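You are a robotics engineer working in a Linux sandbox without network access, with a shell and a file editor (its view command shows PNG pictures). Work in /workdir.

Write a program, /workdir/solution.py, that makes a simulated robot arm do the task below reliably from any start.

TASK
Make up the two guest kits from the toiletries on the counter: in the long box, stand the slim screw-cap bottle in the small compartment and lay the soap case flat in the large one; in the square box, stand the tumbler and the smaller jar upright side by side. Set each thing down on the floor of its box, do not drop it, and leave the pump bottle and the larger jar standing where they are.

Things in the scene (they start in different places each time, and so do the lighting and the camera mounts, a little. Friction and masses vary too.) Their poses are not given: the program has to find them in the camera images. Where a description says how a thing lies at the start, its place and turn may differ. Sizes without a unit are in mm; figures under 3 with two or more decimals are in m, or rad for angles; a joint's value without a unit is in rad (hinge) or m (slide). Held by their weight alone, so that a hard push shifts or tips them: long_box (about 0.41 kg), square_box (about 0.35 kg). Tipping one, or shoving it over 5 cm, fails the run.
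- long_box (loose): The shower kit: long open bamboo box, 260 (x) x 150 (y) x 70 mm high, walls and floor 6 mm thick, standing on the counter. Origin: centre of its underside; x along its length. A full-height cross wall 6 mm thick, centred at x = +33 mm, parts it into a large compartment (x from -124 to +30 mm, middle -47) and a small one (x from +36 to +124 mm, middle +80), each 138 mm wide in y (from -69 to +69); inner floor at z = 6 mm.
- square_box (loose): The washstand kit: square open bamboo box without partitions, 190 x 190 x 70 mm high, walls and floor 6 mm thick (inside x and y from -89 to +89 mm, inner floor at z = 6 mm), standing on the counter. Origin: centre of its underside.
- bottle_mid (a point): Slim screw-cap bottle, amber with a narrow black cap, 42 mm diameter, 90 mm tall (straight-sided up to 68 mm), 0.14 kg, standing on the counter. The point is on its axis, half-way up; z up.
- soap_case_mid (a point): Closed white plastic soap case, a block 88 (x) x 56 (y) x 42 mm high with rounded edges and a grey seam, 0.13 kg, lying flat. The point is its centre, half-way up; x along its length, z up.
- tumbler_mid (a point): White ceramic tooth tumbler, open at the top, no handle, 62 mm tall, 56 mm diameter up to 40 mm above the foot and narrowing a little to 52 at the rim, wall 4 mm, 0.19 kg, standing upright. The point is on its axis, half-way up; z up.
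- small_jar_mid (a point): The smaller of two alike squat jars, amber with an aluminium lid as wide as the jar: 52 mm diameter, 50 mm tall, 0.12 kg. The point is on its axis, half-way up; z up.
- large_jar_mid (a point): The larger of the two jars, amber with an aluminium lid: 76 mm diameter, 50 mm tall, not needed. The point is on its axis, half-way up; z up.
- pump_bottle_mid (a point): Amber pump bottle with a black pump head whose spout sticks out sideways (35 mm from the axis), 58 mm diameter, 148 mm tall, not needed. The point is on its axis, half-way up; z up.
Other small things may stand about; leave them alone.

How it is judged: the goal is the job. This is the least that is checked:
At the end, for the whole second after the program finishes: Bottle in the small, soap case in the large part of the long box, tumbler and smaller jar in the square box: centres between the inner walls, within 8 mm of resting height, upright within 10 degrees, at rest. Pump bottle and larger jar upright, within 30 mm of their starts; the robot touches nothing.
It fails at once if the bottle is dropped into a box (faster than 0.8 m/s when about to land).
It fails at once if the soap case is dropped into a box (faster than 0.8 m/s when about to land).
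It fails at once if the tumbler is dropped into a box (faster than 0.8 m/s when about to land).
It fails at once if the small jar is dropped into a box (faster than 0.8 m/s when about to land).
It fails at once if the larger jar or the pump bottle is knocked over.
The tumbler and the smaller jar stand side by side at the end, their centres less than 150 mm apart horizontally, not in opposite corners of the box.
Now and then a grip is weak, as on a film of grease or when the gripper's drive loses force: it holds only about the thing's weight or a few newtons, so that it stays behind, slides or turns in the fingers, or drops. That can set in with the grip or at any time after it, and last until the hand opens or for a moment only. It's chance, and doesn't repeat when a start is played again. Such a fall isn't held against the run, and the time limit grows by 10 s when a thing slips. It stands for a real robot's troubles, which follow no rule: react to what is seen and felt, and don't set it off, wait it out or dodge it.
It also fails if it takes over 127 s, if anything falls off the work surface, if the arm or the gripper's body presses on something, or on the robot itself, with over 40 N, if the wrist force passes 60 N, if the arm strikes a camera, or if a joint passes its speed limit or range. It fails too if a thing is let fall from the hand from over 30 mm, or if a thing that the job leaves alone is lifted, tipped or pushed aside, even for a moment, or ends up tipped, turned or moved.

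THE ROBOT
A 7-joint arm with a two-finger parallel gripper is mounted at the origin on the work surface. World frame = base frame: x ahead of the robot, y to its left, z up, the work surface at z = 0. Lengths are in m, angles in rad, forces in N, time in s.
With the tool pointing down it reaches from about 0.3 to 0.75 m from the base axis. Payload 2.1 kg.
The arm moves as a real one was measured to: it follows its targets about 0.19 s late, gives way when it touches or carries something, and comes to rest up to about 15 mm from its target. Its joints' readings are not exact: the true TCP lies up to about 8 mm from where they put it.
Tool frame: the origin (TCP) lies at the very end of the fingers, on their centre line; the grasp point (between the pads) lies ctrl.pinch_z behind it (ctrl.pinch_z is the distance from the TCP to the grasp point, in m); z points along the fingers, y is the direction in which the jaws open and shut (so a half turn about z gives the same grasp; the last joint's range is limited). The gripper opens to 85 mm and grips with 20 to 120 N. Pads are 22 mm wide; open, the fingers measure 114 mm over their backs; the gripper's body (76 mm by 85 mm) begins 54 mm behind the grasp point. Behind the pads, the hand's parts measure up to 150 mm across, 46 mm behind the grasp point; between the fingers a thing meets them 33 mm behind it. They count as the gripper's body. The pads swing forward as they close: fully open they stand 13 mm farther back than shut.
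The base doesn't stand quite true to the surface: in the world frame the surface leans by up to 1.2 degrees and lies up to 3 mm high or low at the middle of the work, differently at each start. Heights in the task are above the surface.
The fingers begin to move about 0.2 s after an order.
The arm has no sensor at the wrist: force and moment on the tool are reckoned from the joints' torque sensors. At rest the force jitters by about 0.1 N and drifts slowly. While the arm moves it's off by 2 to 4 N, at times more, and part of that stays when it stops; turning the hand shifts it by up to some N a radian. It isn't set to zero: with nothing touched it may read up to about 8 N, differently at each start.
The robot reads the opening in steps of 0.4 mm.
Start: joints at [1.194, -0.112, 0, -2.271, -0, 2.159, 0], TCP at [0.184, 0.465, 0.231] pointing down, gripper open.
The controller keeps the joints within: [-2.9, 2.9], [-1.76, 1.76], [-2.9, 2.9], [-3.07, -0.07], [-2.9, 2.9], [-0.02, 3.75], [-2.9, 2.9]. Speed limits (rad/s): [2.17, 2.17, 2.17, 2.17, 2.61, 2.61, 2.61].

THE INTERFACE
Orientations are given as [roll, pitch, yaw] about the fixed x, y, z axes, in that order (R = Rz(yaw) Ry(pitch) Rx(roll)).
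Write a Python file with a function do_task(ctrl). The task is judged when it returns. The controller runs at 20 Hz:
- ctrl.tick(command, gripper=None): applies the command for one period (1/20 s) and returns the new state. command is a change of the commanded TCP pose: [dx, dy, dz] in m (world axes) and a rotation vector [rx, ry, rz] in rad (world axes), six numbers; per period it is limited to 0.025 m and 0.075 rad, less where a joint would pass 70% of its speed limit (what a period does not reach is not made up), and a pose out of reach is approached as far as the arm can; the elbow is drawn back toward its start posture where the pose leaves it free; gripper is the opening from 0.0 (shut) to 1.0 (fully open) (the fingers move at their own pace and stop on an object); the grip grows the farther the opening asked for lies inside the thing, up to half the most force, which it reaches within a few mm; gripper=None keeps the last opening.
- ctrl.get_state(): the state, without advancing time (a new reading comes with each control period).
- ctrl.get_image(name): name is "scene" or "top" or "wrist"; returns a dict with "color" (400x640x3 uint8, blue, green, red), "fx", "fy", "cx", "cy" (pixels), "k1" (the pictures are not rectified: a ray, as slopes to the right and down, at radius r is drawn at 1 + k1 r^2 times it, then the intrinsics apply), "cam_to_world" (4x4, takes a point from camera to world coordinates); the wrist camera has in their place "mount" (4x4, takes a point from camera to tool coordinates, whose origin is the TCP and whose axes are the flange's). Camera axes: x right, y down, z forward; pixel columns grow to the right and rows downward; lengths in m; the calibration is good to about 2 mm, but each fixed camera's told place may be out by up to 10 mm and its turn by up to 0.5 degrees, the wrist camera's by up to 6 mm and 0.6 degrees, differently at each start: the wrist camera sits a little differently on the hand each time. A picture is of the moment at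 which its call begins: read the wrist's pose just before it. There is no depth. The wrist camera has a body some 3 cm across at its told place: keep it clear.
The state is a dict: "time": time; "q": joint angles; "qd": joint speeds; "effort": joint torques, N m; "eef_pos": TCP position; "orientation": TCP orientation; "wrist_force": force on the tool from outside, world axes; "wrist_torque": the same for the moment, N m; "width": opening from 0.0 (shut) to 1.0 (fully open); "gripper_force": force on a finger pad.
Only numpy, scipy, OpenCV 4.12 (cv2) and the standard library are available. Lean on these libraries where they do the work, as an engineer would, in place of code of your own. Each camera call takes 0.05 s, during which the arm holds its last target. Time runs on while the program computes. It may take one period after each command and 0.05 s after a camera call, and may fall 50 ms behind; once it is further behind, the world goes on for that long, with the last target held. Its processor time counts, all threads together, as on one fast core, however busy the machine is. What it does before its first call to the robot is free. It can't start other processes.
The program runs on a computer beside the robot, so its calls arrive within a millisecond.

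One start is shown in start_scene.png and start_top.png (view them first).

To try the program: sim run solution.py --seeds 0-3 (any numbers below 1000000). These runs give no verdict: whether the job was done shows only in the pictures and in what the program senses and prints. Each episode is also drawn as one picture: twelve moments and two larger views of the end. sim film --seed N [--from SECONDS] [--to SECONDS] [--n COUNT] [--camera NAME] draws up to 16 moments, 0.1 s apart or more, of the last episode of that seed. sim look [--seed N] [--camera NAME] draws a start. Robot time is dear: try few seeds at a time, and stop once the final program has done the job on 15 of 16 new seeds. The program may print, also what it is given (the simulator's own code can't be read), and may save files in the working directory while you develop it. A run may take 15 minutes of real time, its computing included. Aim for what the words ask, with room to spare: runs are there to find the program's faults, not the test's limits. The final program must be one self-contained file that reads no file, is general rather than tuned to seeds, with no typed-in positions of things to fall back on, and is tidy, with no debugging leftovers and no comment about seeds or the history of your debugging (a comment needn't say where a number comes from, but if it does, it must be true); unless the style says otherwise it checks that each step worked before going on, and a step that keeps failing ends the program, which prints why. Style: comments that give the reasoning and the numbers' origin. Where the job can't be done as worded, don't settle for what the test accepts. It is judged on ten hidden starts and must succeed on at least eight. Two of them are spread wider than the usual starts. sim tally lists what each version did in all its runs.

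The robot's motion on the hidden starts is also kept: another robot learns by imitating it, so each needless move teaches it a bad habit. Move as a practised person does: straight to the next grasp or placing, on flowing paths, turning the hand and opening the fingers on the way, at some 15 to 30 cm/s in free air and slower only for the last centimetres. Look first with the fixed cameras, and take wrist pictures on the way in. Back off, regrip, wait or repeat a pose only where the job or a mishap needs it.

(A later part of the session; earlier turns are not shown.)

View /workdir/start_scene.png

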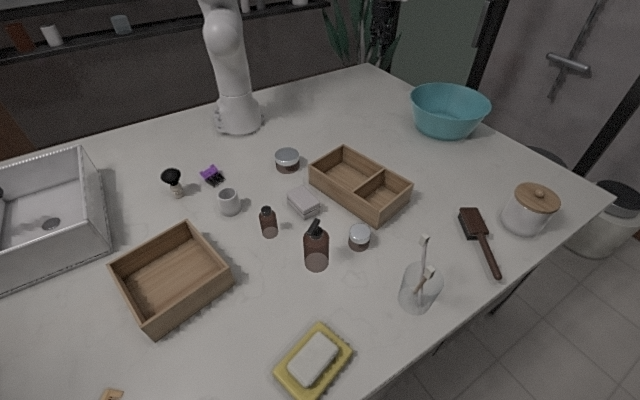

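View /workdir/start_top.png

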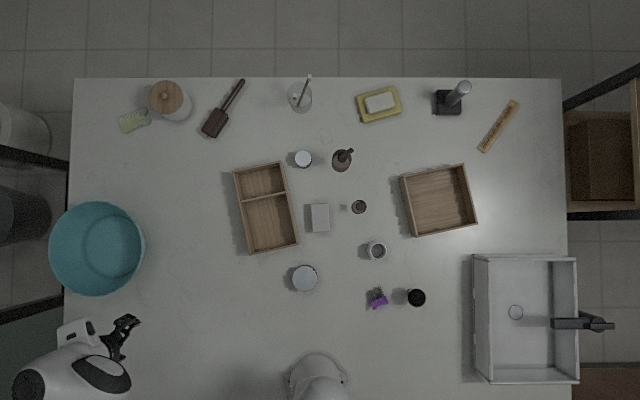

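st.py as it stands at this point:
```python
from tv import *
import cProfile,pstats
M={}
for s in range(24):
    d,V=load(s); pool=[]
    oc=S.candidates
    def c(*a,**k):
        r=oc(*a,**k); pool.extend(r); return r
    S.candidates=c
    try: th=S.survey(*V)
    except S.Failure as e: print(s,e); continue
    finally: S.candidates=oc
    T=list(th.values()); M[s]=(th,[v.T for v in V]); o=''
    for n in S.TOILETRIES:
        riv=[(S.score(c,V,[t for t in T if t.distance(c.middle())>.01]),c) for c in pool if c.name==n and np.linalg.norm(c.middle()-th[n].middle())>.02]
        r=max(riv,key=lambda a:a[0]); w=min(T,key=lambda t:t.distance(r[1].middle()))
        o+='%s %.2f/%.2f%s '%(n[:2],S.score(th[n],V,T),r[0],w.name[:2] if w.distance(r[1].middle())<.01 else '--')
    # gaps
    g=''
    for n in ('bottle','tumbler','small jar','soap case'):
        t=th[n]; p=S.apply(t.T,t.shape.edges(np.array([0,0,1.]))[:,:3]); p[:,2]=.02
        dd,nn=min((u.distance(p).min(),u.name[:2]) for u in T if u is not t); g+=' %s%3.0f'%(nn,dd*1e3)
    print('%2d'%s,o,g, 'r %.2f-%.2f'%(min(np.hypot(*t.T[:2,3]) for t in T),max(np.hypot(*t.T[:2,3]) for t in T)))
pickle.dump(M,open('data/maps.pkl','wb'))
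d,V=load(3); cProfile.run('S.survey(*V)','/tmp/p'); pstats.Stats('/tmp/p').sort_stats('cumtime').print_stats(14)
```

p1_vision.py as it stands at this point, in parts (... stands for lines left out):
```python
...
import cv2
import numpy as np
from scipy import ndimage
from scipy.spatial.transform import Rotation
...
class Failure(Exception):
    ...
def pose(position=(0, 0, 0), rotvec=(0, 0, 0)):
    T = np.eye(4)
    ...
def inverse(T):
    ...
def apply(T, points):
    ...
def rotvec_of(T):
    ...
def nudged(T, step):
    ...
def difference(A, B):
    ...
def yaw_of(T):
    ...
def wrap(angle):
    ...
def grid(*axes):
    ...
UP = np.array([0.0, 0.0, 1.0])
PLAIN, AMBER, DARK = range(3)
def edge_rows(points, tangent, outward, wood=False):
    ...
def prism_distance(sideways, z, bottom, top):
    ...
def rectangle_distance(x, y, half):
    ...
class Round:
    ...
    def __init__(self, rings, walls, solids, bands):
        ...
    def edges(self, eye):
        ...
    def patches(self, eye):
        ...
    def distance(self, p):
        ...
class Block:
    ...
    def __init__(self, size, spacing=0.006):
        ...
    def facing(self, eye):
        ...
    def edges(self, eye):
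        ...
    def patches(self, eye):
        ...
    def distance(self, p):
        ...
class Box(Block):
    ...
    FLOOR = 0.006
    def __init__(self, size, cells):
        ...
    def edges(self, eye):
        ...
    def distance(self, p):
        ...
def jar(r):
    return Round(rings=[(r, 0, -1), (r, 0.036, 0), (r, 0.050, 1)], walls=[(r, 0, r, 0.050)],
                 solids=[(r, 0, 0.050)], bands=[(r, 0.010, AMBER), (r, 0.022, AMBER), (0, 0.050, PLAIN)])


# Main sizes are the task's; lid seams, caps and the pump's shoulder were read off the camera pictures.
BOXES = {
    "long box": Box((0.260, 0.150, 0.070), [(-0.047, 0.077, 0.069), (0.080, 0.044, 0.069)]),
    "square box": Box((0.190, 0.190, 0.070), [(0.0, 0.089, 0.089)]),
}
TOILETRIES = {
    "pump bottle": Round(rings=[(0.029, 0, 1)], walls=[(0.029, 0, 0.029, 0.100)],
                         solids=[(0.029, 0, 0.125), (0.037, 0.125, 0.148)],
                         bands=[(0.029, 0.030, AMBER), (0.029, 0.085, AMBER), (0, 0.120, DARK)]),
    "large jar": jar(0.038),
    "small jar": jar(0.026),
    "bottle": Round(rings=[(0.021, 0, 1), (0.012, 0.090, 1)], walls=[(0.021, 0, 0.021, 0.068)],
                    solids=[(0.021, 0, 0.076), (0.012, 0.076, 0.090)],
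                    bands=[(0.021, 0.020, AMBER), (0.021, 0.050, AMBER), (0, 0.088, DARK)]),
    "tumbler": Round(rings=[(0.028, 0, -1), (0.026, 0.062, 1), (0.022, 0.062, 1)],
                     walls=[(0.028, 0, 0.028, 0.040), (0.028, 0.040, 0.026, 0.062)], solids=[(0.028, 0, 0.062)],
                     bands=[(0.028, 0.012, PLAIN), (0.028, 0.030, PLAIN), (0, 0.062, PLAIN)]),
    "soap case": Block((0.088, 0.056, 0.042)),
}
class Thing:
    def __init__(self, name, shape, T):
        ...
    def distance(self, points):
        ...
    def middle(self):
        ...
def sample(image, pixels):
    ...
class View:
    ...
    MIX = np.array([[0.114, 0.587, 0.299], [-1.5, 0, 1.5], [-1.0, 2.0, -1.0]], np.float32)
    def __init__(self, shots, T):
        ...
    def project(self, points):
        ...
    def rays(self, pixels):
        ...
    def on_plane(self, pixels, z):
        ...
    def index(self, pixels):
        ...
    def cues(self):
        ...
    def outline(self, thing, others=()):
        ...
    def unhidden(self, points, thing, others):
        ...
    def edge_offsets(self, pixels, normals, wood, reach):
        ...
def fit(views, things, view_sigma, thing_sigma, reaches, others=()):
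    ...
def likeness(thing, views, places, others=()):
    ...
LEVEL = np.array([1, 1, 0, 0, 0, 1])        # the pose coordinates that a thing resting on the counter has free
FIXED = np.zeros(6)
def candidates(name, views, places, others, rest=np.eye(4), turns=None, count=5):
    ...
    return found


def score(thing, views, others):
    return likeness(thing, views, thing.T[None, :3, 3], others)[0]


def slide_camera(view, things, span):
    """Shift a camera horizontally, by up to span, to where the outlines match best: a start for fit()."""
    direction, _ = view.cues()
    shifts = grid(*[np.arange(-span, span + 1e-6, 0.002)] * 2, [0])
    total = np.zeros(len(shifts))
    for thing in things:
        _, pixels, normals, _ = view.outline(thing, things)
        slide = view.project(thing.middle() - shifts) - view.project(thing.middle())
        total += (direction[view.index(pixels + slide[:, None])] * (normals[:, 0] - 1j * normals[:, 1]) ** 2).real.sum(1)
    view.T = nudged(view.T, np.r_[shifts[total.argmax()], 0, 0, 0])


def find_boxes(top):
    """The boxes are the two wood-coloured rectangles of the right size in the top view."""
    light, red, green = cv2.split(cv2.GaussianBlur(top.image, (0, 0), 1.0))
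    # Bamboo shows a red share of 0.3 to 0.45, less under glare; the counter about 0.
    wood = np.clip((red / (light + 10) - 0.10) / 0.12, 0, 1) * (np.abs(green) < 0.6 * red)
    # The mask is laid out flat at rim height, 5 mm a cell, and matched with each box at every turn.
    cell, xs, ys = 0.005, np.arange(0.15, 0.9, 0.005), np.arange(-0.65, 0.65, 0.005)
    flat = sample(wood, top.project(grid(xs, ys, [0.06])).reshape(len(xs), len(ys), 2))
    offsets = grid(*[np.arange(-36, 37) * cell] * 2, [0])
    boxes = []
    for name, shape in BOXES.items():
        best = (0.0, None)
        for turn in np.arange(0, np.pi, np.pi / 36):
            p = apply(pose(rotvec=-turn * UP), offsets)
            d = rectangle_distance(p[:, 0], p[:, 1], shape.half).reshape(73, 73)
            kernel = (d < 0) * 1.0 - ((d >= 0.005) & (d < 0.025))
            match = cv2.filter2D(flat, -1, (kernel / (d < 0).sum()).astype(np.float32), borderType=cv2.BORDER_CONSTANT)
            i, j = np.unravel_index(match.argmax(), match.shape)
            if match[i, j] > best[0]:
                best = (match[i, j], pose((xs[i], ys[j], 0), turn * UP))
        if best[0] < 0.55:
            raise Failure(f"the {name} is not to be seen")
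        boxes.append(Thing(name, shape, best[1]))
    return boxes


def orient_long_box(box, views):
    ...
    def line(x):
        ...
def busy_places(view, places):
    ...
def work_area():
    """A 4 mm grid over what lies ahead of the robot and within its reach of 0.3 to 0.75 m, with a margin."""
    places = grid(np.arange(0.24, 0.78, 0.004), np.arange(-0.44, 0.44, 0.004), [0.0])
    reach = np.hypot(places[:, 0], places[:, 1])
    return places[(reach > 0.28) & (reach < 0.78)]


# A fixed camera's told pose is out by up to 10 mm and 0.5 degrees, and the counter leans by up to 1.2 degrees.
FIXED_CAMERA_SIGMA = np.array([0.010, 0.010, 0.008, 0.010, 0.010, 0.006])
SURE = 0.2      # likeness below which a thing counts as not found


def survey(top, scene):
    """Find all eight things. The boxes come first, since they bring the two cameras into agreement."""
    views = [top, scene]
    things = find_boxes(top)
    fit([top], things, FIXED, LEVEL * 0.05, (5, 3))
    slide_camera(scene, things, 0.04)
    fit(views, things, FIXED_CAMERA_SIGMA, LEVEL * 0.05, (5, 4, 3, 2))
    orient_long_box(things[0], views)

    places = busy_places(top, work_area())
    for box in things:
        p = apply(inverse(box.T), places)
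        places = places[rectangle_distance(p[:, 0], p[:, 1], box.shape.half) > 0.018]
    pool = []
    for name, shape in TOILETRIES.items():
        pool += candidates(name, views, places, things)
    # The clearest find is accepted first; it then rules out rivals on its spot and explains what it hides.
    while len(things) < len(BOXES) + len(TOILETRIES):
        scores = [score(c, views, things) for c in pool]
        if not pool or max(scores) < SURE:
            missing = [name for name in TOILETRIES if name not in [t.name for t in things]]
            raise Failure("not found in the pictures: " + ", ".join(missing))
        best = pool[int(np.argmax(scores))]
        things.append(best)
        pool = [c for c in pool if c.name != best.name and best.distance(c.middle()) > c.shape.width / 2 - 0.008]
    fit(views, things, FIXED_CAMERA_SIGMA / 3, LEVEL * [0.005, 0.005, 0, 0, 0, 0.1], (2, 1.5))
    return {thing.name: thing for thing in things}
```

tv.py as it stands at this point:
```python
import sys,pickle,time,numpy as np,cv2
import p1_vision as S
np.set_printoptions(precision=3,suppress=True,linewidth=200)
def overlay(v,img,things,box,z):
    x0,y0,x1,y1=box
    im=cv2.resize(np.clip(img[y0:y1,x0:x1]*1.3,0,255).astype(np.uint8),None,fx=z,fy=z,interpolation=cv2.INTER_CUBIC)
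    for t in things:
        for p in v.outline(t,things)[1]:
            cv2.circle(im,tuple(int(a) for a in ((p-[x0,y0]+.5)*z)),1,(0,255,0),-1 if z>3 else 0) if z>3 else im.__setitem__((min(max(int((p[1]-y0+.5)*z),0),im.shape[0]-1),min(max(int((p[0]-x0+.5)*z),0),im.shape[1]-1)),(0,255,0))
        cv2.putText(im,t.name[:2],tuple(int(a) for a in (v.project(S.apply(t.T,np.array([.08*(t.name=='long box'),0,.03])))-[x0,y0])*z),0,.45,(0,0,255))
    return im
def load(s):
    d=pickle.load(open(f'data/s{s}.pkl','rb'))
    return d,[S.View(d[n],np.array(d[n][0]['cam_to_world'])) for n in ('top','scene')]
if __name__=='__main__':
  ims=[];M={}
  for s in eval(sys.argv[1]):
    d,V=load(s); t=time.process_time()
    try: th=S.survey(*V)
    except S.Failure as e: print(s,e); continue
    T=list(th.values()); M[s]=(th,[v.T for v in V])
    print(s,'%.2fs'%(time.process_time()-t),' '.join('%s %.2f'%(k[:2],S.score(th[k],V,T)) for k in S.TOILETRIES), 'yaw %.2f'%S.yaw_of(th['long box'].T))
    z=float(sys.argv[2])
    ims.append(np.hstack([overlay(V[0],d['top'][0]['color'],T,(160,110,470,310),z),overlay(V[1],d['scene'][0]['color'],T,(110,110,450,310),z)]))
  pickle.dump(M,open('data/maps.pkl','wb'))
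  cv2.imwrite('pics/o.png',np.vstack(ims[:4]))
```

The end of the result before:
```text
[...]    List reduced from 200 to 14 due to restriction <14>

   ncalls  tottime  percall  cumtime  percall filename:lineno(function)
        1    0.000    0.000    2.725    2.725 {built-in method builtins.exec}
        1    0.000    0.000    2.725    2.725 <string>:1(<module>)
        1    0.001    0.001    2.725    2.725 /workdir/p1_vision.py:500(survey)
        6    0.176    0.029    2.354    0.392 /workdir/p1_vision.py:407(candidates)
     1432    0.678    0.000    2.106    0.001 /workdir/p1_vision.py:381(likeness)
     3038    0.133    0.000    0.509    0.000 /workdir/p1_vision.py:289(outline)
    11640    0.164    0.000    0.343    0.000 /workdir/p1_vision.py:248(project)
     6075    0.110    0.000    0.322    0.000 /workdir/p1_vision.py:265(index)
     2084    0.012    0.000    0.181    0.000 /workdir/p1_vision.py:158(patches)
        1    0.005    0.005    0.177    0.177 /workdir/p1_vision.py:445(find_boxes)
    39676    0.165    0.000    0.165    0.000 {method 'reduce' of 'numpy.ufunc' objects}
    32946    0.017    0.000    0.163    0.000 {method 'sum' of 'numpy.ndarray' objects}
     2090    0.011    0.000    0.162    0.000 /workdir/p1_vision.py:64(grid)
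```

```bash
cd /workdir; sed -i 's/np.arange(0.24, 0.78, 0.004)/np.arange(0.24, 0.80, 0.004)/; s/(reach < 0.78)/(reach < 0.82)/' p1_vision.py; cat > st2.py <<'E'
from tv import *
M=pickle.load(open('data/maps.pkl','rb'))
for s in range(24):
    th,Ts=M[s]; d,V=load(s)
    for v,T in zip(V,Ts): v.T=T
    T=list(th.values())
    dr,_=V[0].cues(); e=cv2.blur(np.abs(dr).reshape(400,640),(21,21))
    ev=[e.ravel()[V[0].index(V[0].project(t.T[:3,3]+.045*S.UP))] for t in T[2:]]
    P=S.work_area(); ee=e.ravel()[V[0].index(V[0].project(P+.045*S.UP))]
    P=S.busy_places(V[0],P); o=''
    for n in ('tumbler','soap case'):
      for c in S.candidates(n,V,P,T[:2]):
        if min(t.distance(c.middle()) for t in T)>.01 and S.score(c,V,T)>.28: o+=' %s %s %.2f'%(n[:2],c.T[:2,3],S.score(c,V,T))
    t=th['tumbler'];L=S.sample(V[0].image,V[0].project(S.apply(t.T,np.array([[[0,0,.062],[.012,0,.062],[-.012,0,.062],[0,.012,.062],[0,-.012,.062]]]))))[0,:,0]
    print(s,'%.2f'%min(ev),[round((ee>k).mean(),2).item() for k in (.12,.16,.2)],L.round(),o)
E
OMP_NUM_THREADS=1 python3 st2.py
```

```text
0 0.26 [0.7, 0.64, 0.59] [68. 50. 70. 74. 73.] 
1 0.21 [0.71, 0.6, 0.53] [73. 95. 78. 84. 57.]  tu [ 0.704 -0.109] 0.43 tu [0.583 0.004] 0.28 so [ 0.709 -0.108] 0.34
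2 0.26 [0.64, 0.59, 0.54] [61. 64. 66. 42. 63.] 
3 0.22 [0.64, 0.58, 0.53] [62. 59. 63. 49. 68.] 
4 0.32 [0.7, 0.64, 0.59] [84. 76. 76. 82. 62.]  so [ 0.668 -0.229] 0.29
5 0.25 [0.73, 0.68, 0.63] [74. 57. 75. 59. 79.] 
6 0.19 [0.62, 0.57, 0.52] [92. 90. 93. 97. 83.] 
7 0.27 [0.67, 0.61, 0.56] [67. 69. 61. 55. 71.]  tu [0.408 0.009] 0.29
8 0.28 [0.68, 0.64, 0.59] [80. 68. 74. 71. 66.]  tu [ 0.292 -0.26 ] 0.33 so [ 0.271 -0.259] 0.31
9 0.23 [0.74, 0.67, 0.6] [80. 78. 76. 68. 73.] 
10 0.23 [0.7, 0.64, 0.58] [ 74. 108.  83.  88.  67.]  tu [ 0.736 -0.151] 0.34
11 0.28 [0.63, 0.59, 0.55] [73. 48. 67. 72. 61.] 
12 0.28 [0.66, 0.61, 0.57] [72. 57. 71. 77. 75.] 
13 0.25 [0.62, 0.58, 0.53] [82. 77. 73. 84. 82.] 
14 0.28 [0.63, 0.58, 0.54] [61. 50. 68. 56. 70.]  so [0.255 0.178] 0.29
15 0.28 [0.6, 0.55, 0.5] [66. 56. 71. 71. 58.] 
16 0.21 [0.62, 0.57, 0.53] [73. 69. 76. 81. 68.] 
17 0.30 [0.7, 0.64, 0.59] [76. 61. 73. 82. 68.] 
18 0.27 [0.66, 0.59, 0.54] [71. 75. 81. 59. 74.] 
19 0.29 [0.61, 0.56, 0.51] [63. 51. 68. 68. 39.] 
20 0.29 [0.61, 0.57, 0.52] [71. 82. 68. 64. 73.]  tu [0.559 0.132] 0.32
21 0.24 [0.59, 0.54, 0.49] [75. 75. 78. 69. 76.]  tu [0.683 0.02 ] 0.33
22 0.33 [0.71, 0.65, 0.6] [67. 62. 66. 64. 64.] 
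23 0.25 [0.59, 0.56, 0.52] [65. 72. 68. 66. 62.]
```

```bash
cd /workdir; python3 - <<'E'
s=open('p1_vision.py').read()
s=s.replace("(0.028, 0.030, PLAIN), (0, 0.062, PLAIN)","(0.028, 0.030, PLAIN), (0, 0.062, DARK)")
s=s.replace("SURE = 0.2 ","SURE = 0.25")
open('p1_vision.py','w').write(s)
E
cat > p2_hand.py <<'E'


# ---------------------------------------------------------------- the hand

STROKE = 0.085


def setback(opening):
    """How far the fingertips stand behind the TCP. The pads swing on a link; this arc gives the task's 13 mm."""
    return 0.0572 - np.sqrt(0.0575 ** 2 - (opening / 2 - 0.0055) ** 2)


class Fingertips:
    """The outline of the fully open pads as the wrist camera sees it, in the tool frame."""
    height = 0.0

    def edges(self, eye):
        x, y, z = np.eye(3)
        rows = []
        for side in (-1, 1):
            corner = side * STROKE / 2 * y - setback(STROKE) * z
            rows += [edge_rows(corner + np.linspace(-0.008, 0.008, 16)[:, None] * x, x, -side * y),
                     edge_rows(corner - 0.011 * x + side * np.linspace(0.0015, 0.0055, 10)[:, None] * y, y, -x),
                     edge_rows(corner + 0.011 * x - np.linspace(0.004, 0.020, 8)[:, None] * z, z, -side * y)]
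        return np.vstack(rows)


def find_mount(shot):
    """The wrist camera's pose on the hand: its told place may be 6 mm out, but it sees the fingertips."""
    view = View([shot], np.array(shot["mount"]))
    tips = [Thing("fingertips", Fingertips(), np.eye(4))]
    slide_camera(view, tips, 0.008)
    met, _ = fit([view], tips, [0.005, 0.005, 0.005, 0.002, 0.002, 0.008], FIXED, (8, 6, 4, 2, 2))
    if met < 0.5:
        raise Failure("the wrist camera does not show the fingertips")
    return view.T
E
cat > st3.py <<'E'
import pickle,numpy as np,cv2
exec(open('p1_vision.py').read()+open('p2_hand.py').read().replace("return view.T","return view,met,tips"))
np.set_printoptions(precision=2,suppress=True,linewidth=200)
D=[];ims=[]
for s in range(24):
    w=pickle.load(open(f'data/s{s}.pkl','rb'))['wrist'][0]
    v,met,tips=find_mount(w); d=difference(v.T,np.array(w['mount']))*1e3; D.append(d); print(s,d,'%.2f'%met)
    im=cv2.resize(w['color'][230:340,160:480],None,fx=2,fy=2)
    for p in v.outline(tips[0])[1]: cv2.circle(im,tuple(int(a) for a in (p-[160,230]+.5)*2),0,(0,255,0))
    ims.append(im)
print(np.mean(D,0),np.std(D,0))
cv2.imwrite('pics/o.png',np.vstack([np.hstack(ims[i*3:i*3+3]) for i in range(8)]))
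E
python3 st3.py
```

View /workdir/pics/o.png

```text
0 [-4.39  3.2   3.51  0.14 -0.01  4.15] 0.79
1 [-3.32 -2.69  2.73  0.12 -0.03  3.06] 0.76
2 [-5.73  2.43  1.   -0.02 -0.01 -0.44] 0.65
3 [-0.67  1.65  4.33 -0.01 -0.02  1.19] 0.72
4 [ 0.26  1.35 -2.76  0.13 -0.02  4.34] 0.79
5 [ 3.22  3.42 -0.74 -0.11 -0.01 -4.35] 0.82
6 [-4.46  0.93 -1.06 -0.05 -0.02 -1.87] 0.51
7 [-1.1  -0.25  3.2   0.06 -0.02  2.02] 0.78
8 [-2.53 -0.12  3.16 -0.12 -0.01 -4.35] 0.79
9 [-1.28  4.09  3.   -0.01 -0.02 -0.22] 0.72
10 [-4.3  -2.3  -0.78  0.03  0.    1.5 ] 0.76
11 [-5.73  3.55 -0.18 -0.08 -0.   -2.9 ] 0.81
12 [ 0.9   1.06  5.57 -0.01  0.    0.01] 0.79
13 [-3.43  6.42 -0.47 -0.08  0.01 -2.48] 0.54
14 [-3.72  2.76  2.7   0.1   0.01  2.27] 0.78
Traceback (most recent call last):
  File "/workdir/st3.py", line 7, in <module>
    v,met,tips=find_mount(w); d=difference(v.T,np.array(w['mount']))*1e3; D.append(d); print(s,d,'%.2f'%met)
               ~~~~~~~~~~^^^
  File "<string>", line 561, in find_mount
Failure: the wrist camera does not show the fingertips
```

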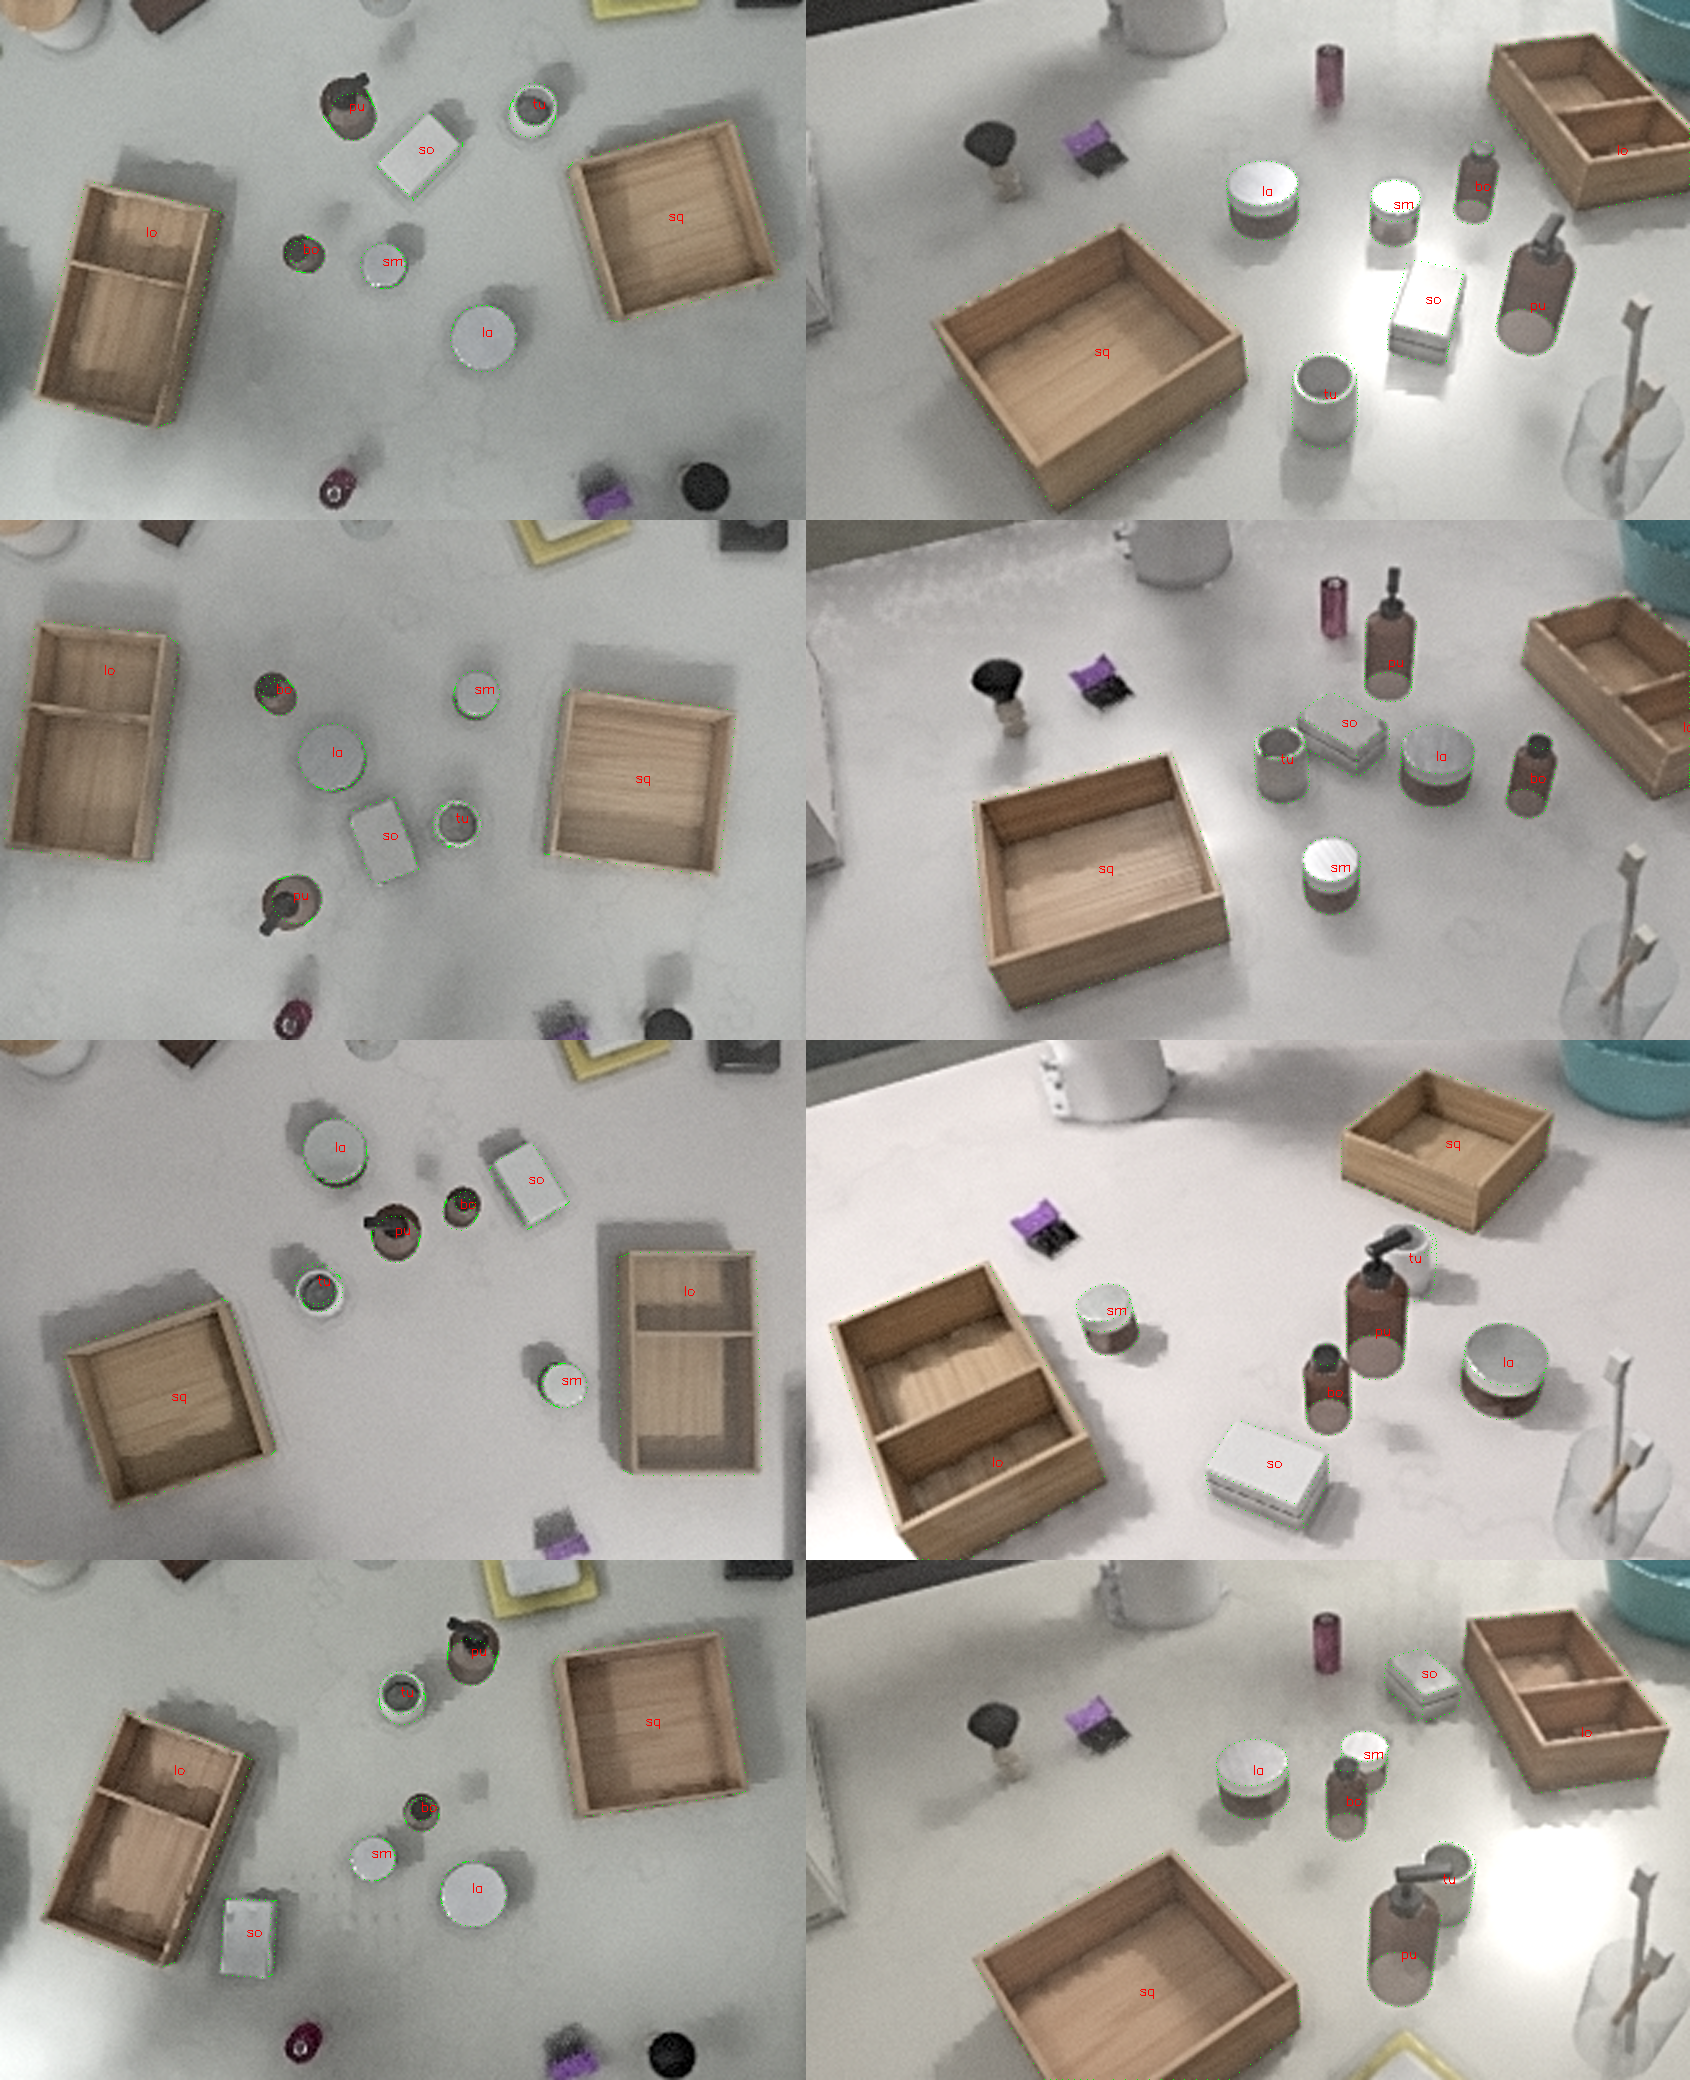

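```bash
cd /workdir; sed -i 's/.replace("return view.T"/.replace("met < 0.5","met<0").replace("return view.T"/; s/for s in range(24)/for s in range(24)/; s/fx=2,fy=2/fx=2,fy=2/' st3.py; python3 st3.py | tail -11; python3 -c "
import cv2;i=cv2.imread('pics/o.png');cv2.imwrite('pics/o.png',cv2.resize(i[880:1320,:1280],None,fx=1.5,fy=1.5,interpolation=cv2.INTER_NEAREST))"
```

View /workdir/pics/o.png

```text
14 [-3.72  2.76  2.7   0.1   0.01  2.27] 0.78
15 [-3.5  -6.75 -1.91 -0.   -0.02 -0.37] 0.43
16 [-7.    2.36 -0.75 -0.02  0.02 -0.6 ] 0.46
17 [-0.45  2.84 -0.57 -0.06 -0.01 -1.8 ] 0.53
18 [-8.    4.77 -0.9  -0.03  0.   -0.31] 0.47
19 [-2.72 -1.17  1.68 -0.12  0.   -3.73] 0.72
20 [-3.28  3.49 -1.44  0.09 -0.01  2.62] 0.44
21 [ 0.8   1.82  3.2  -0.07 -0.01 -0.66] 0.78
22 [-3.15  2.15 -0.2   0.05 -0.03  2.12] 0.68
23 [-5.6  -0.55 -1.02 -0.02  0.01 -0.86] 0.46
[-2.88  1.44  0.89 -0.   -0.01 -0.07] [2.64 2.73 2.24 0.08 0.01 2.45]
```

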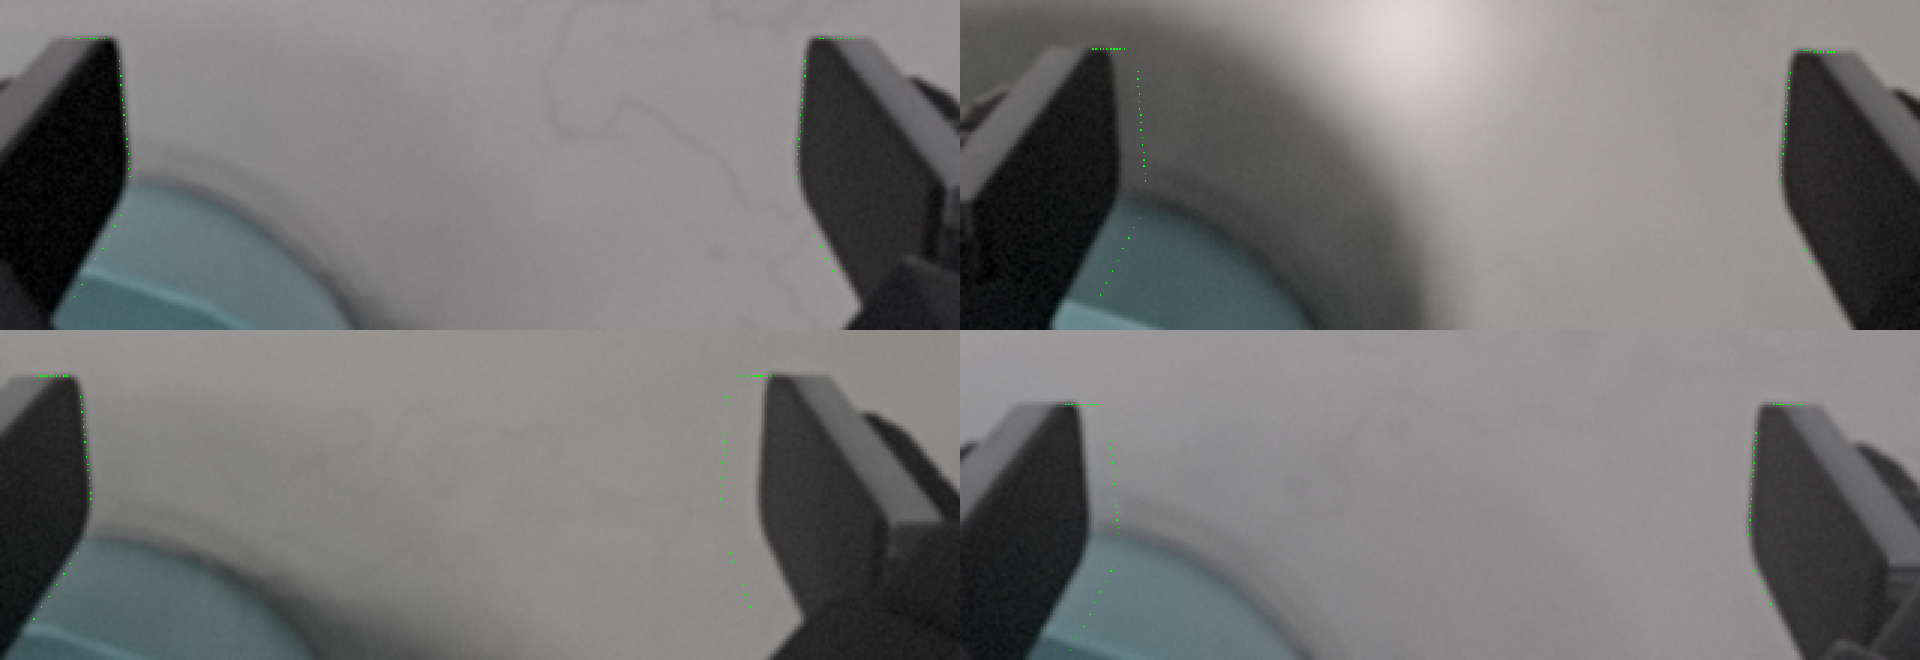

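```bash
cd /workdir; python3 - <<'E'
s=open('p1_vision.py').read()
a=s.index("def slide_camera"); b=s.index("def find_boxes")
s=s[:a]+'''def slide_camera(view, things, span, step, heights=(0.0,)):
    """Shift a camera, by up to span sideways, to where the outlines match best: a start for fit()."""
    direction, _ = view.cues()
    shifts = grid(*[np.arange(-span, span + 1e-6, step)] * 2, [0])
    start, best = view.T, (-np.inf, None)
    for height in heights:
        view.T = pose(height * UP) @ start
        total = np.zeros(len(shifts))
        for thing in things:
            _, pixels, normals, _ = view.outline(thing, things)
            slide = view.project(thing.middle() - shifts) - view.project(thing.middle())
            wanted = (normals[:, 0] - 1j * normals[:, 1]) ** 2
            total += (direction[view.index(pixels + slide[:, None])] * wanted).real.sum(1)
        if total.max() > best[0]:
            best = total.max(), pose(shifts[total.argmax()]) @ view.T
    view.T = best[1]


'''+s[b:]
s=s.replace("slide_camera(scene, things, 0.04)","slide_camera(scene, things, 0.04, 0.002)")
open('p1_vision.py','w').write(s)
s=open('p2_hand.py').read()
s=s.replace("tips, 0.008)","tips, 0.012, 0.0008, np.arange(-0.012, 0.0121, 0.002))").replace("(8, 6, 4, 2, 2)","(5, 4, 2, 2)")
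open('p2_hand.py','w').write(s)
E
python3 st3.py
```

```text
0 [-4.36  3.19  3.57  0.14  0.01  4.21] 0.78
1 [-3.33 -2.7   2.75  0.11 -0.01  3.32] 0.78
2 [-5.75  2.41  1.   -0.   -0.01 -0.08] 0.66
3 [-0.58  1.71  4.4  -0.   -0.02  0.23] 0.75
4 [ 0.26  1.35 -2.76  0.12 -0.01  4.34] 0.78
5 [ 3.53  3.25 -0.74 -0.02 -0.01 -1.21] 0.69
6 [-1.09  3.33  6.2   0.04 -0.01  0.86] 0.78
7 [-1.08 -0.24  3.25  0.05 -0.02  2.07] 0.75
8 [-2.51 -0.12  3.19 -0.14 -0.02 -4.23] 0.76
9 [-1.24  4.12  3.04 -0.   -0.02 -0.56] 0.69
10 [-4.3  -2.32 -0.79  0.03 -0.    1.55] 0.78
11 [-5.74  3.55 -0.2  -0.08  0.01 -2.93] 0.79
12 [ 0.93  1.09  5.67  0.01 -0.01 -0.36] 0.78
13 [-1.38  4.71  4.3  -0.05 -0.01 -1.81] 0.72
14 [-3.71  2.77  2.73  0.08 -0.01  2.15] 0.79
15 [-0.23 -3.85  5.36  0.01 -0.02  0.61] 0.79
16 [-4.34  0.71  4.72 -0.06 -0.01 -2.04] 0.76
17 [ 2.41  1.07  5.58 -0.16 -0.01 -5.14] 0.79
18 [-4.53  2.75  5.84 -0.13 -0.01 -4.1 ] 0.78
19 [-2.69 -1.15  1.7  -0.12 -0.   -4.06] 0.74
20 [-0.75  1.77  4.13  0.05 -0.02  1.36] 0.79
21 [ 0.84  1.85  3.27 -0.04 -0.   -1.  ] 0.78
22 [-3.16  2.12 -0.14  0.07 -0.02  2.48] 0.68
23 [-2.34  2.41  6.75 -0.12 -0.01 -4.09] 0.76
[-1.88  1.41  3.03 -0.01 -0.01 -0.35] [2.4  2.14 2.48 0.08 0.01 2.73]
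```

```bash
cd /workdir; cat > id.py <<'E'
import pickle,numpy as np
from scipy.optimize import least_squares
from scipy.spatial.transform import Rotation as Ro
np.set_printoptions(precision=4,suppress=True,linewidth=200)
def fk(q):
    a=[0,0,0,.0825,-.0825,0,.088];d=[.333,0,.316,0,.384,0,0];al=[0,-1,1,1,-1,1,1];T=np.eye(4);Z=[];O=[]
    for i in range(7):
        ca,sa=np.cos(al[i]*np.pi/2),np.sin(al[i]*np.pi/2);c,s=np.cos(q[i]),np.sin(q[i])
        T=T@np.array([[c,-s,0,a[i]],[s*ca,c*ca,-sa,-sa*d[i]],[s*sa,c*sa,ca,ca*d[i]],[0,0,0,1]]);Z.append(T[:3,2]);O.append(T[:3,3])
    return T,np.array(Z),np.array(O)
d=pickle.load(open('data/e0.pkl','rb'));L=d['log']
T,_,_=fk(L[0][2]['q']);print(np.linalg.inv(T)@np.r_[L[0][2]['eef_pos'],1])
t=np.array([s['time'] for _,_,s in L]);c=np.array([p for p,_,_ in L]);m=np.array([np.r_[s['eef_pos'],s['orientation'][2]] for _,_,s in L])
for i in range(0,len(L)):
    if 14.9<t[i]<16.1: print(t[i].round(2),c[i,2].round(4),m[i,2].round(4),L[i][2]['qd'])
for i in range(0,len(L)):
    if 1.5<t[i]<2.1: print(t[i].round(2),c[i,1].round(4),m[i,1].round(4),L[i][2]['qd'])
E
python3 id.py
```

```text
[-0.     -0.      0.2804  1.    ]
14.95 0.1801 0.179 [-0.0163 -0.0005  0.0162 -0.0004 -0.0007  0.0004  0.0002]
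15.0 0.1806 0.1791 [-0.0134 -0.0006  0.0138 -0.0006 -0.0001 -0.     -0.0002]
15.05 0.1819 0.1791 [-0.0138  0.0002  0.0144  0.0006 -0.      0.0007  0.0001]
15.1 0.1841 0.1791 [-0.0147 -0.0001  0.0168  0.0053 -0.0003 -0.0001  0.0014]
15.15 0.1872 0.1793 [-0.0161  0.0001  0.0168  0.0147 -0.0001 -0.0004  0.0012]
15.2 0.1914 0.1798 [-0.0167  0.0006  0.0169  0.0305  0.0002  0.      0.0023]
15.25 0.1965 0.1807 [-0.0167 -0.0002  0.0182  0.0507  0.     -0.0001  0.0031]
15.3 0.2022 0.182 [-0.0163  0.0005  0.0175  0.0756  0.0007 -0.0008  0.0023]
15.35 0.2085 0.184 [-0.0163 -0.0019  0.0166  0.1006 -0.0008 -0.0016  0.0026]
15.4 0.215 0.1866 [-0.0163 -0.0166  0.0156  0.1296 -0.0002 -0.0836  0.002 ]
15.45 0.2215 0.19 [-0.0157 -0.0436  0.016   0.1539  0.0002 -0.1717  0.002 ]
15.5 0.2278 0.1944 [-0.0148 -0.0779  0.0154  0.17    0.0002 -0.2351  0.0021]
15.55 0.2335 0.1998 [-0.0159 -0.11    0.015   0.1782  0.     -0.2776  0.0031]
15.6 0.2386 0.206 [-0.0151 -0.1351  0.0149  0.1786  0.0001 -0.2991  0.0013]
15.65 0.2428 0.2126 [-0.015  -0.1519  0.0151  0.1726  0.0003 -0.3025  0.0011]
15.7 0.2459 0.2193 [-0.0141 -0.1553  0.0164  0.1579  0.0001 -0.2889  0.0021]
15.75 0.2481 0.2258 [-0.0145 -0.1496  0.0159  0.1379  0.0002 -0.261   0.0016]
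15.8 0.2494 0.2316 [-0.0136 -0.1348  0.0156  0.112  -0.0008 -0.221   0.0016]
15.85 0.2499 0.2364 [-0.0142 -0.1119  0.0143  0.0848 -0.0004 -0.1741  0.0006]
15.9 0.25 0.2402 [-0.0139 -0.0853  0.0152  0.0572 -0.0005 -0.1247  0.0016]
15.95 0.25 0.2427 [-0.0138 -0.0554  0.0142  0.0331  0.0008 -0.0794  0.0002]
16.0 0.25 0.2441 [-0.0136 -0.0277  0.0144  0.0144  0.0004 -0.042  -0.0006]
16.05 0.25 0.2446 [-0.0136 -0.0033  0.0146  0.0027 -0.0002 -0.0137  0.0002]
1.55 0.2893 0.3453 [-0.4107 -0.3328 -0.249  -0.3084 -0.136  -0.0011  0.0859]
1.6 0.2752 0.3321 [-0.438  -0.3213 -0.2588 -0.2929 -0.1449  0.0004  0.0787]
1.65 0.2609 0.3185 [-0.4644 -0.3047 -0.2664 -0.2717 -0.1527 -0.0004  0.0703]
1.7 0.2464 0.3044 [-0.4874 -0.283  -0.2735 -0.2472 -0.1576  0.      0.0602]
1.75 0.232 0.2901 [-0.5084 -0.2582 -0.2795 -0.2186 -0.1606  0.0003  0.0512]
1.85 0.2175 0.261 [-0.5129 -0.1913 -0.2685 -0.1493 -0.1363 -0.0008 -0.0008]
1.9 0.203 0.2481 [-0.4386 -0.1555 -0.2159 -0.1169 -0.1039  0.0005  0.    ]
1.95 0.1887 0.2368 [-0.4139 -0.1197 -0.1964 -0.0845 -0.1053 -0.      0.025 ]
2.0 0.1746 0.2257 [-0.4215 -0.0821 -0.2048 -0.0525 -0.1168 -0.0002  0.058 ]
2.05 0.1608 0.214 [-0.4479 -0.0421 -0.2236 -0.0149 -0.1198  0.0002  0.0523]
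```

```bash
cd /workdir; cat >> id.py <<'E'
print('---')
def JT(q):
    T,Z,O=fk(q);p=T[:3,3]+.2804*T[:3,2];return np.vstack([np.cross(Z,p-O).T,Z.T])
lag=np.array([[np.interp(x-np.arange(.06,.33,.02),t,c[:,k]).mean() for k in range(4)] for x in t])
E=[];S=[]
for (p,_,s),l in zip(L,lag):
    e=np.r_[l[:3]-s['eef_pos'],(Ro.from_euler('xyz',[np.pi,0.0029,l[3]])*Ro.from_euler('xyz',s['orientation']).inv()).as_rotvec()]
    J=JT(s['q']); dq=np.linalg.pinv(J)@e; E.append(dq); S.append(s['qd'])
for i in range(0,len(L),5):
    if t[i]<4.5 or t[i]>8.2: print('%.2f'%t[i],(np.array(E[i])*1e3).round(1),S[i].round(2))
E
python3 id.py | sed -n '/---/,$p'
```

```text
---
0.30 [-0.  -0.  -0.  -0.   0.   0.   0.1] [-0. -0.  0. -0. -0. -0. -0.]
0.55 [-0.5 -1.2 -0.5 -1.2 -0.1  0.2  0.4] [ 0. -0. -0. -0. -0.  0. -0.]
0.80 [ -2.4 -15.   -1.8 -11.6  -1.3   1.9   5.1] [-0.05 -0.01 -0.06 -0.05 -0.    0.    0.02]
1.05 [ -2.  -36.1   0.3 -27.8  -5.5   6.4  10.4] [-0.15 -0.18 -0.12 -0.2  -0.   -0.    0.06]
1.30 [ -1.9 -43.    4.5 -35.5 -12.4   9.9  16.3] [-0.27 -0.32 -0.19 -0.31 -0.07 -0.    0.09]
1.55 [ -1.8 -43.3   8.5 -35.4 -11.8   7.4  19.7] [-0.41 -0.33 -0.25 -0.31 -0.14 -0.    0.09]
1.85 [ -2.1 -36.6  13.1 -26.8 -11.   -1.6  23.1] [-0.51 -0.19 -0.27 -0.15 -0.14 -0.   -0.  ]
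2.10 [ -5.5 -24.4   9.6 -15.4 -12.4  -5.4  18.8] [-0.48 -0.01 -0.24 -0.   -0.11 -0.01  0.03]
2.40 [  0.3  12.    8.5  14.2 -10.7  -2.3  12. ] [-0.44  0.1  -0.2   0.15 -0.02  0.    0.  ]
2.65 [ 1.3 27.7  1.1 24.1 -3.9  2.   4.5] [-0.31  0.24 -0.11  0.24 -0.    0.    0.  ]
2.95 [ 5.2 25.  -4.3 23.7 16.6  4.2 -6.4] [-0.24  0.24 -0.01  0.21  0.05  0.    0.  ]
3.20 [  3.6  17.5  -5.3  20.3  18.    3.7 -11.9] [-0.12  0.13  0.    0.11  0.06  0.    0.  ]
3.45 [  3.7  14.   -4.7  17.7  17.2   3.4 -16.6] [-0.13  0.04  0.11  0.03  0.04  0.   -0.  ]
3.70 [  2.4  12.9  -6.5  16.7  17.1   3.7 -21.8] [-0.12  0.01  0.12  0.    0.03  0.   -0.  ]
3.95 [  2.1  13.3  -7.   16.6  17.2   4.1 -23.4] [-0.11  0.01  0.11 -0.    0.02 -0.   -0.02]
4.20 [  2.2  13.3  -6.7  16.5  17.2   4.4 -23.2] [-0.1   0.01  0.1  -0.    0.02 -0.   -0.02]
8.40 [  1.5  13.   -6.   16.1  16.6   5.7 -22.7] [-0.02  0.    0.02 -0.    0.    0.   -0.02]
8.65 [  1.3  12.9  -5.9  16.1  16.7   5.7 -20.7] [ 0.   -0.    0.    0.   -0.    0.   -0.31]
8.90 [  1.3  12.9  -5.7  16.1  16.3   5.7 -20.1] [ 0.  -0.  -0.   0.   0.   0.  -0.8]
9.15 [  1.6  12.7  -5.6  15.9  15.4   6.  -22.9] [ 0.    0.   -0.    0.    0.   -0.   -1.21]
9.40 [  2.6  12.3  -4.9  15.3  14.1   6.7 -26.2] [ 0.03 -0.   -0.04 -0.    0.    0.   -1.37]
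9.65 [  3.3  11.6  -3.7  14.5  10.9   7.6 -27.2] [ 0.05  0.   -0.05 -0.    0.   -0.   -1.19]
9.90 [  3.   10.9  -3.7  13.9   8.8   8.4 -28. ] [ 0.02  0.   -0.02  0.    0.   -0.   -0.76]
10.15 [  2.8  10.6  -3.6  13.5   8.5   8.8 -26.3] [ 0.   -0.   -0.    0.    0.    0.   -0.28]
10.40 [  2.4  10.6  -3.2  13.4   8.6   8.9 -21.5] [-0.    0.   -0.    0.    0.   -0.   -0.04]
10.65 [  2.1  10.5  -2.9  13.5   8.7   8.9 -17.9] [-0.    0.    0.   -0.   -0.    0.   -0.01]
10.90 [  2.   10.5  -2.9  13.4   8.7   8.9 -17. ] [ 0. -0.  0.  0.  0. -0. -0.]
11.20 [  1.2  10.6  -3.6  13.5   9.    9.  -16. ] [-0.01  0.    0.02 -0.    0.    0.    0.  ]
11.45 [ 0.2 11.9 -1.4 14.6  6.8  9.9  0.6] [-0.06  0.01  0.02  0.01  0.02 -0.    0.11]
11.70 [ 0.5 14.1  0.3 15.7  6.3 11.8  8. ] [-0.08  0.05  0.04  0.03  0.01  0.02  0.47]
11.95 [ 0.4 16.2  0.1 17.7  7.2 10.4  9.1] [-0.11  0.09  0.04  0.05  0.01  0.04  0.82]
12.20 [ 0.5 17.9  0.2 20.   8.8  8.2 10.4] [-0.12  0.12  0.03  0.07  0.01  0.05  1.13]
12.45 [ 0.5 19.4  0.2 22.2 11.3  6.  11.8] [-0.12  0.15  0.01  0.1   0.    0.05  1.34]
12.70 [ 0.1 20.2  0.2 23.7 14.5  4.4 23.1] [-0.1   0.17 -0.    0.12  0.    0.05  1.39]
12.95 [-1.  20.2 -0.9 24.4 17.6  3.8 35.2] [-0.09  0.17  0.    0.13  0.01  0.04  1.39]
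13.20 [-2.4 19.2 -2.6 24.  20.   4.4 35.3] [-0.07  0.15 -0.01  0.12  0.01  0.03  1.24]
13.45 [-3.1 17.6 -3.2 22.7 21.5  6.  33.8] [-0.03  0.12 -0.03  0.1   0.01  0.01  0.95]
13.70 [-3.3 15.9 -3.2 20.9 22.4  7.9 32.2] [-0.02  0.08 -0.02  0.07  0.01  0.01  0.61]
13.95 [-3.7 14.3 -3.3 18.9 22.6  9.5 29.8] [-0.02  0.04  0.    0.04  0.   -0.    0.29]
14.20 [-3.6 13.4 -2.9 17.6 22.8 10.2 27.3] [-0.01  0.01 -0.    0.01  0.   -0.    0.06]
14.45 [-3.  13.4 -2.2 17.3 22.8 10.3 25.1] [-0.01 -0.    0.   -0.    0.    0.    0.01]
14.70 [-2.4 13.4 -1.5 17.3 22.7 10.3 24.9] [-0. -0. -0.  0.  0.  0. -0.]
15.00 [-2.  13.4 -1.2 17.2 22.2 10.2 25.3] [-0.01 -0.    0.01 -0.   -0.   -0.   -0.  ]
15.25 [-1.9  8.6 -1.4 17.  21.1  2.  25.7] [-0.02 -0.    0.02  0.05  0.   -0.    0.  ]
15.50 [ -1.3 -13.3  -1.6  10.7  18.  -28.4  27.3] [-0.01 -0.08  0.02  0.17  0.   -0.24  0.  ]
15.75 [ -1.1 -12.9  -1.7   6.8  14.5 -28.2  29.5] [-0.01 -0.15  0.02  0.14  0.   -0.26  0.  ]
16.00 [ -1.2  -3.5  -1.7  10.8  13.  -27.1  30.6] [-0.01 -0.03  0.01  0.01  0.   -0.04 -0.  ]
16.25 [ -1.3  -4.   -1.8  12.4  12.8 -27.5  30.7] [-0.01 -0.    0.01 -0.    0.   -0.01 -0.  ]
16.50 [ -1.2  -4.   -1.8  12.4  12.6 -27.3  30.8] [-0.01 -0.    0.01 -0.    0.    0.    0.  ]
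16.75 [ -1.2  -4.   -1.7  12.4  12.5 -27.3  30.8] [-0.01 -0.    0.01  0.    0.   -0.    0.  ]
17.00 [ -1.2  -4.   -1.7  12.4  12.4 -27.3  30.8] [-0.01 -0.    0.01  0.    0.    0.    0.  ]
17.25 [ -1.2  -3.7  -1.8  11.9  12.3 -26.4  30.9] [-0.01  0.    0.01 -0.    0.   -0.    0.  ]
17.50 [ -1.2  -0.9  -1.7   7.6  12.3 -19.1  30.9] [-0.01  0.    0.01 -0.01  0.    0.    0.  ]
17.75 [-1.3  2.  -1.8  2.6 12.6 -1.8 30.7] [-0.01  0.03  0.01 -0.03  0.   -0.    0.  ]
18.00 [-1.3  1.2 -1.9 -2.9 13.2 18.  30.1] [-0.01  0.05  0.01 -0.05  0.    0.08 -0.  ]
18.25 [-1.2 -0.1 -1.9 -4.3 13.8 20.3 29.7] [-0.01  0.05  0.01 -0.06 -0.    0.1   0.  ]
18.50 [-1.2 -0.8 -1.9 -4.4 14.3 20.5 29.3] [-0.01  0.04  0.01 -0.04 -0.    0.08  0.  ]
18.75 [-1.2 -0.5 -1.8 -4.6 14.5 21.  29. ] [-0.01  0.02  0.01 -0.02 -0.    0.03  0.  ]
19.00 [-1.2  0.1 -1.9 -4.8 14.4 21.8 29. ] [-0. -0.  0. -0. -0.  0.  0.]
19.25 [-1.2  0.3 -1.9 -5.  14.3 21.8 29. ] [-0. -0.  0. -0. -0.  0.  0.]
19.50 [-1.2  0.3 -1.9 -5.  14.2 21.8 29. ] [-0. -0.  0. -0.  0.  0. -0.]
19.75 [-1.1  0.3 -1.9 -5.  14.1 21.8 29.1] [-0. -0.  0.  0.  0.  0.  0.]
```

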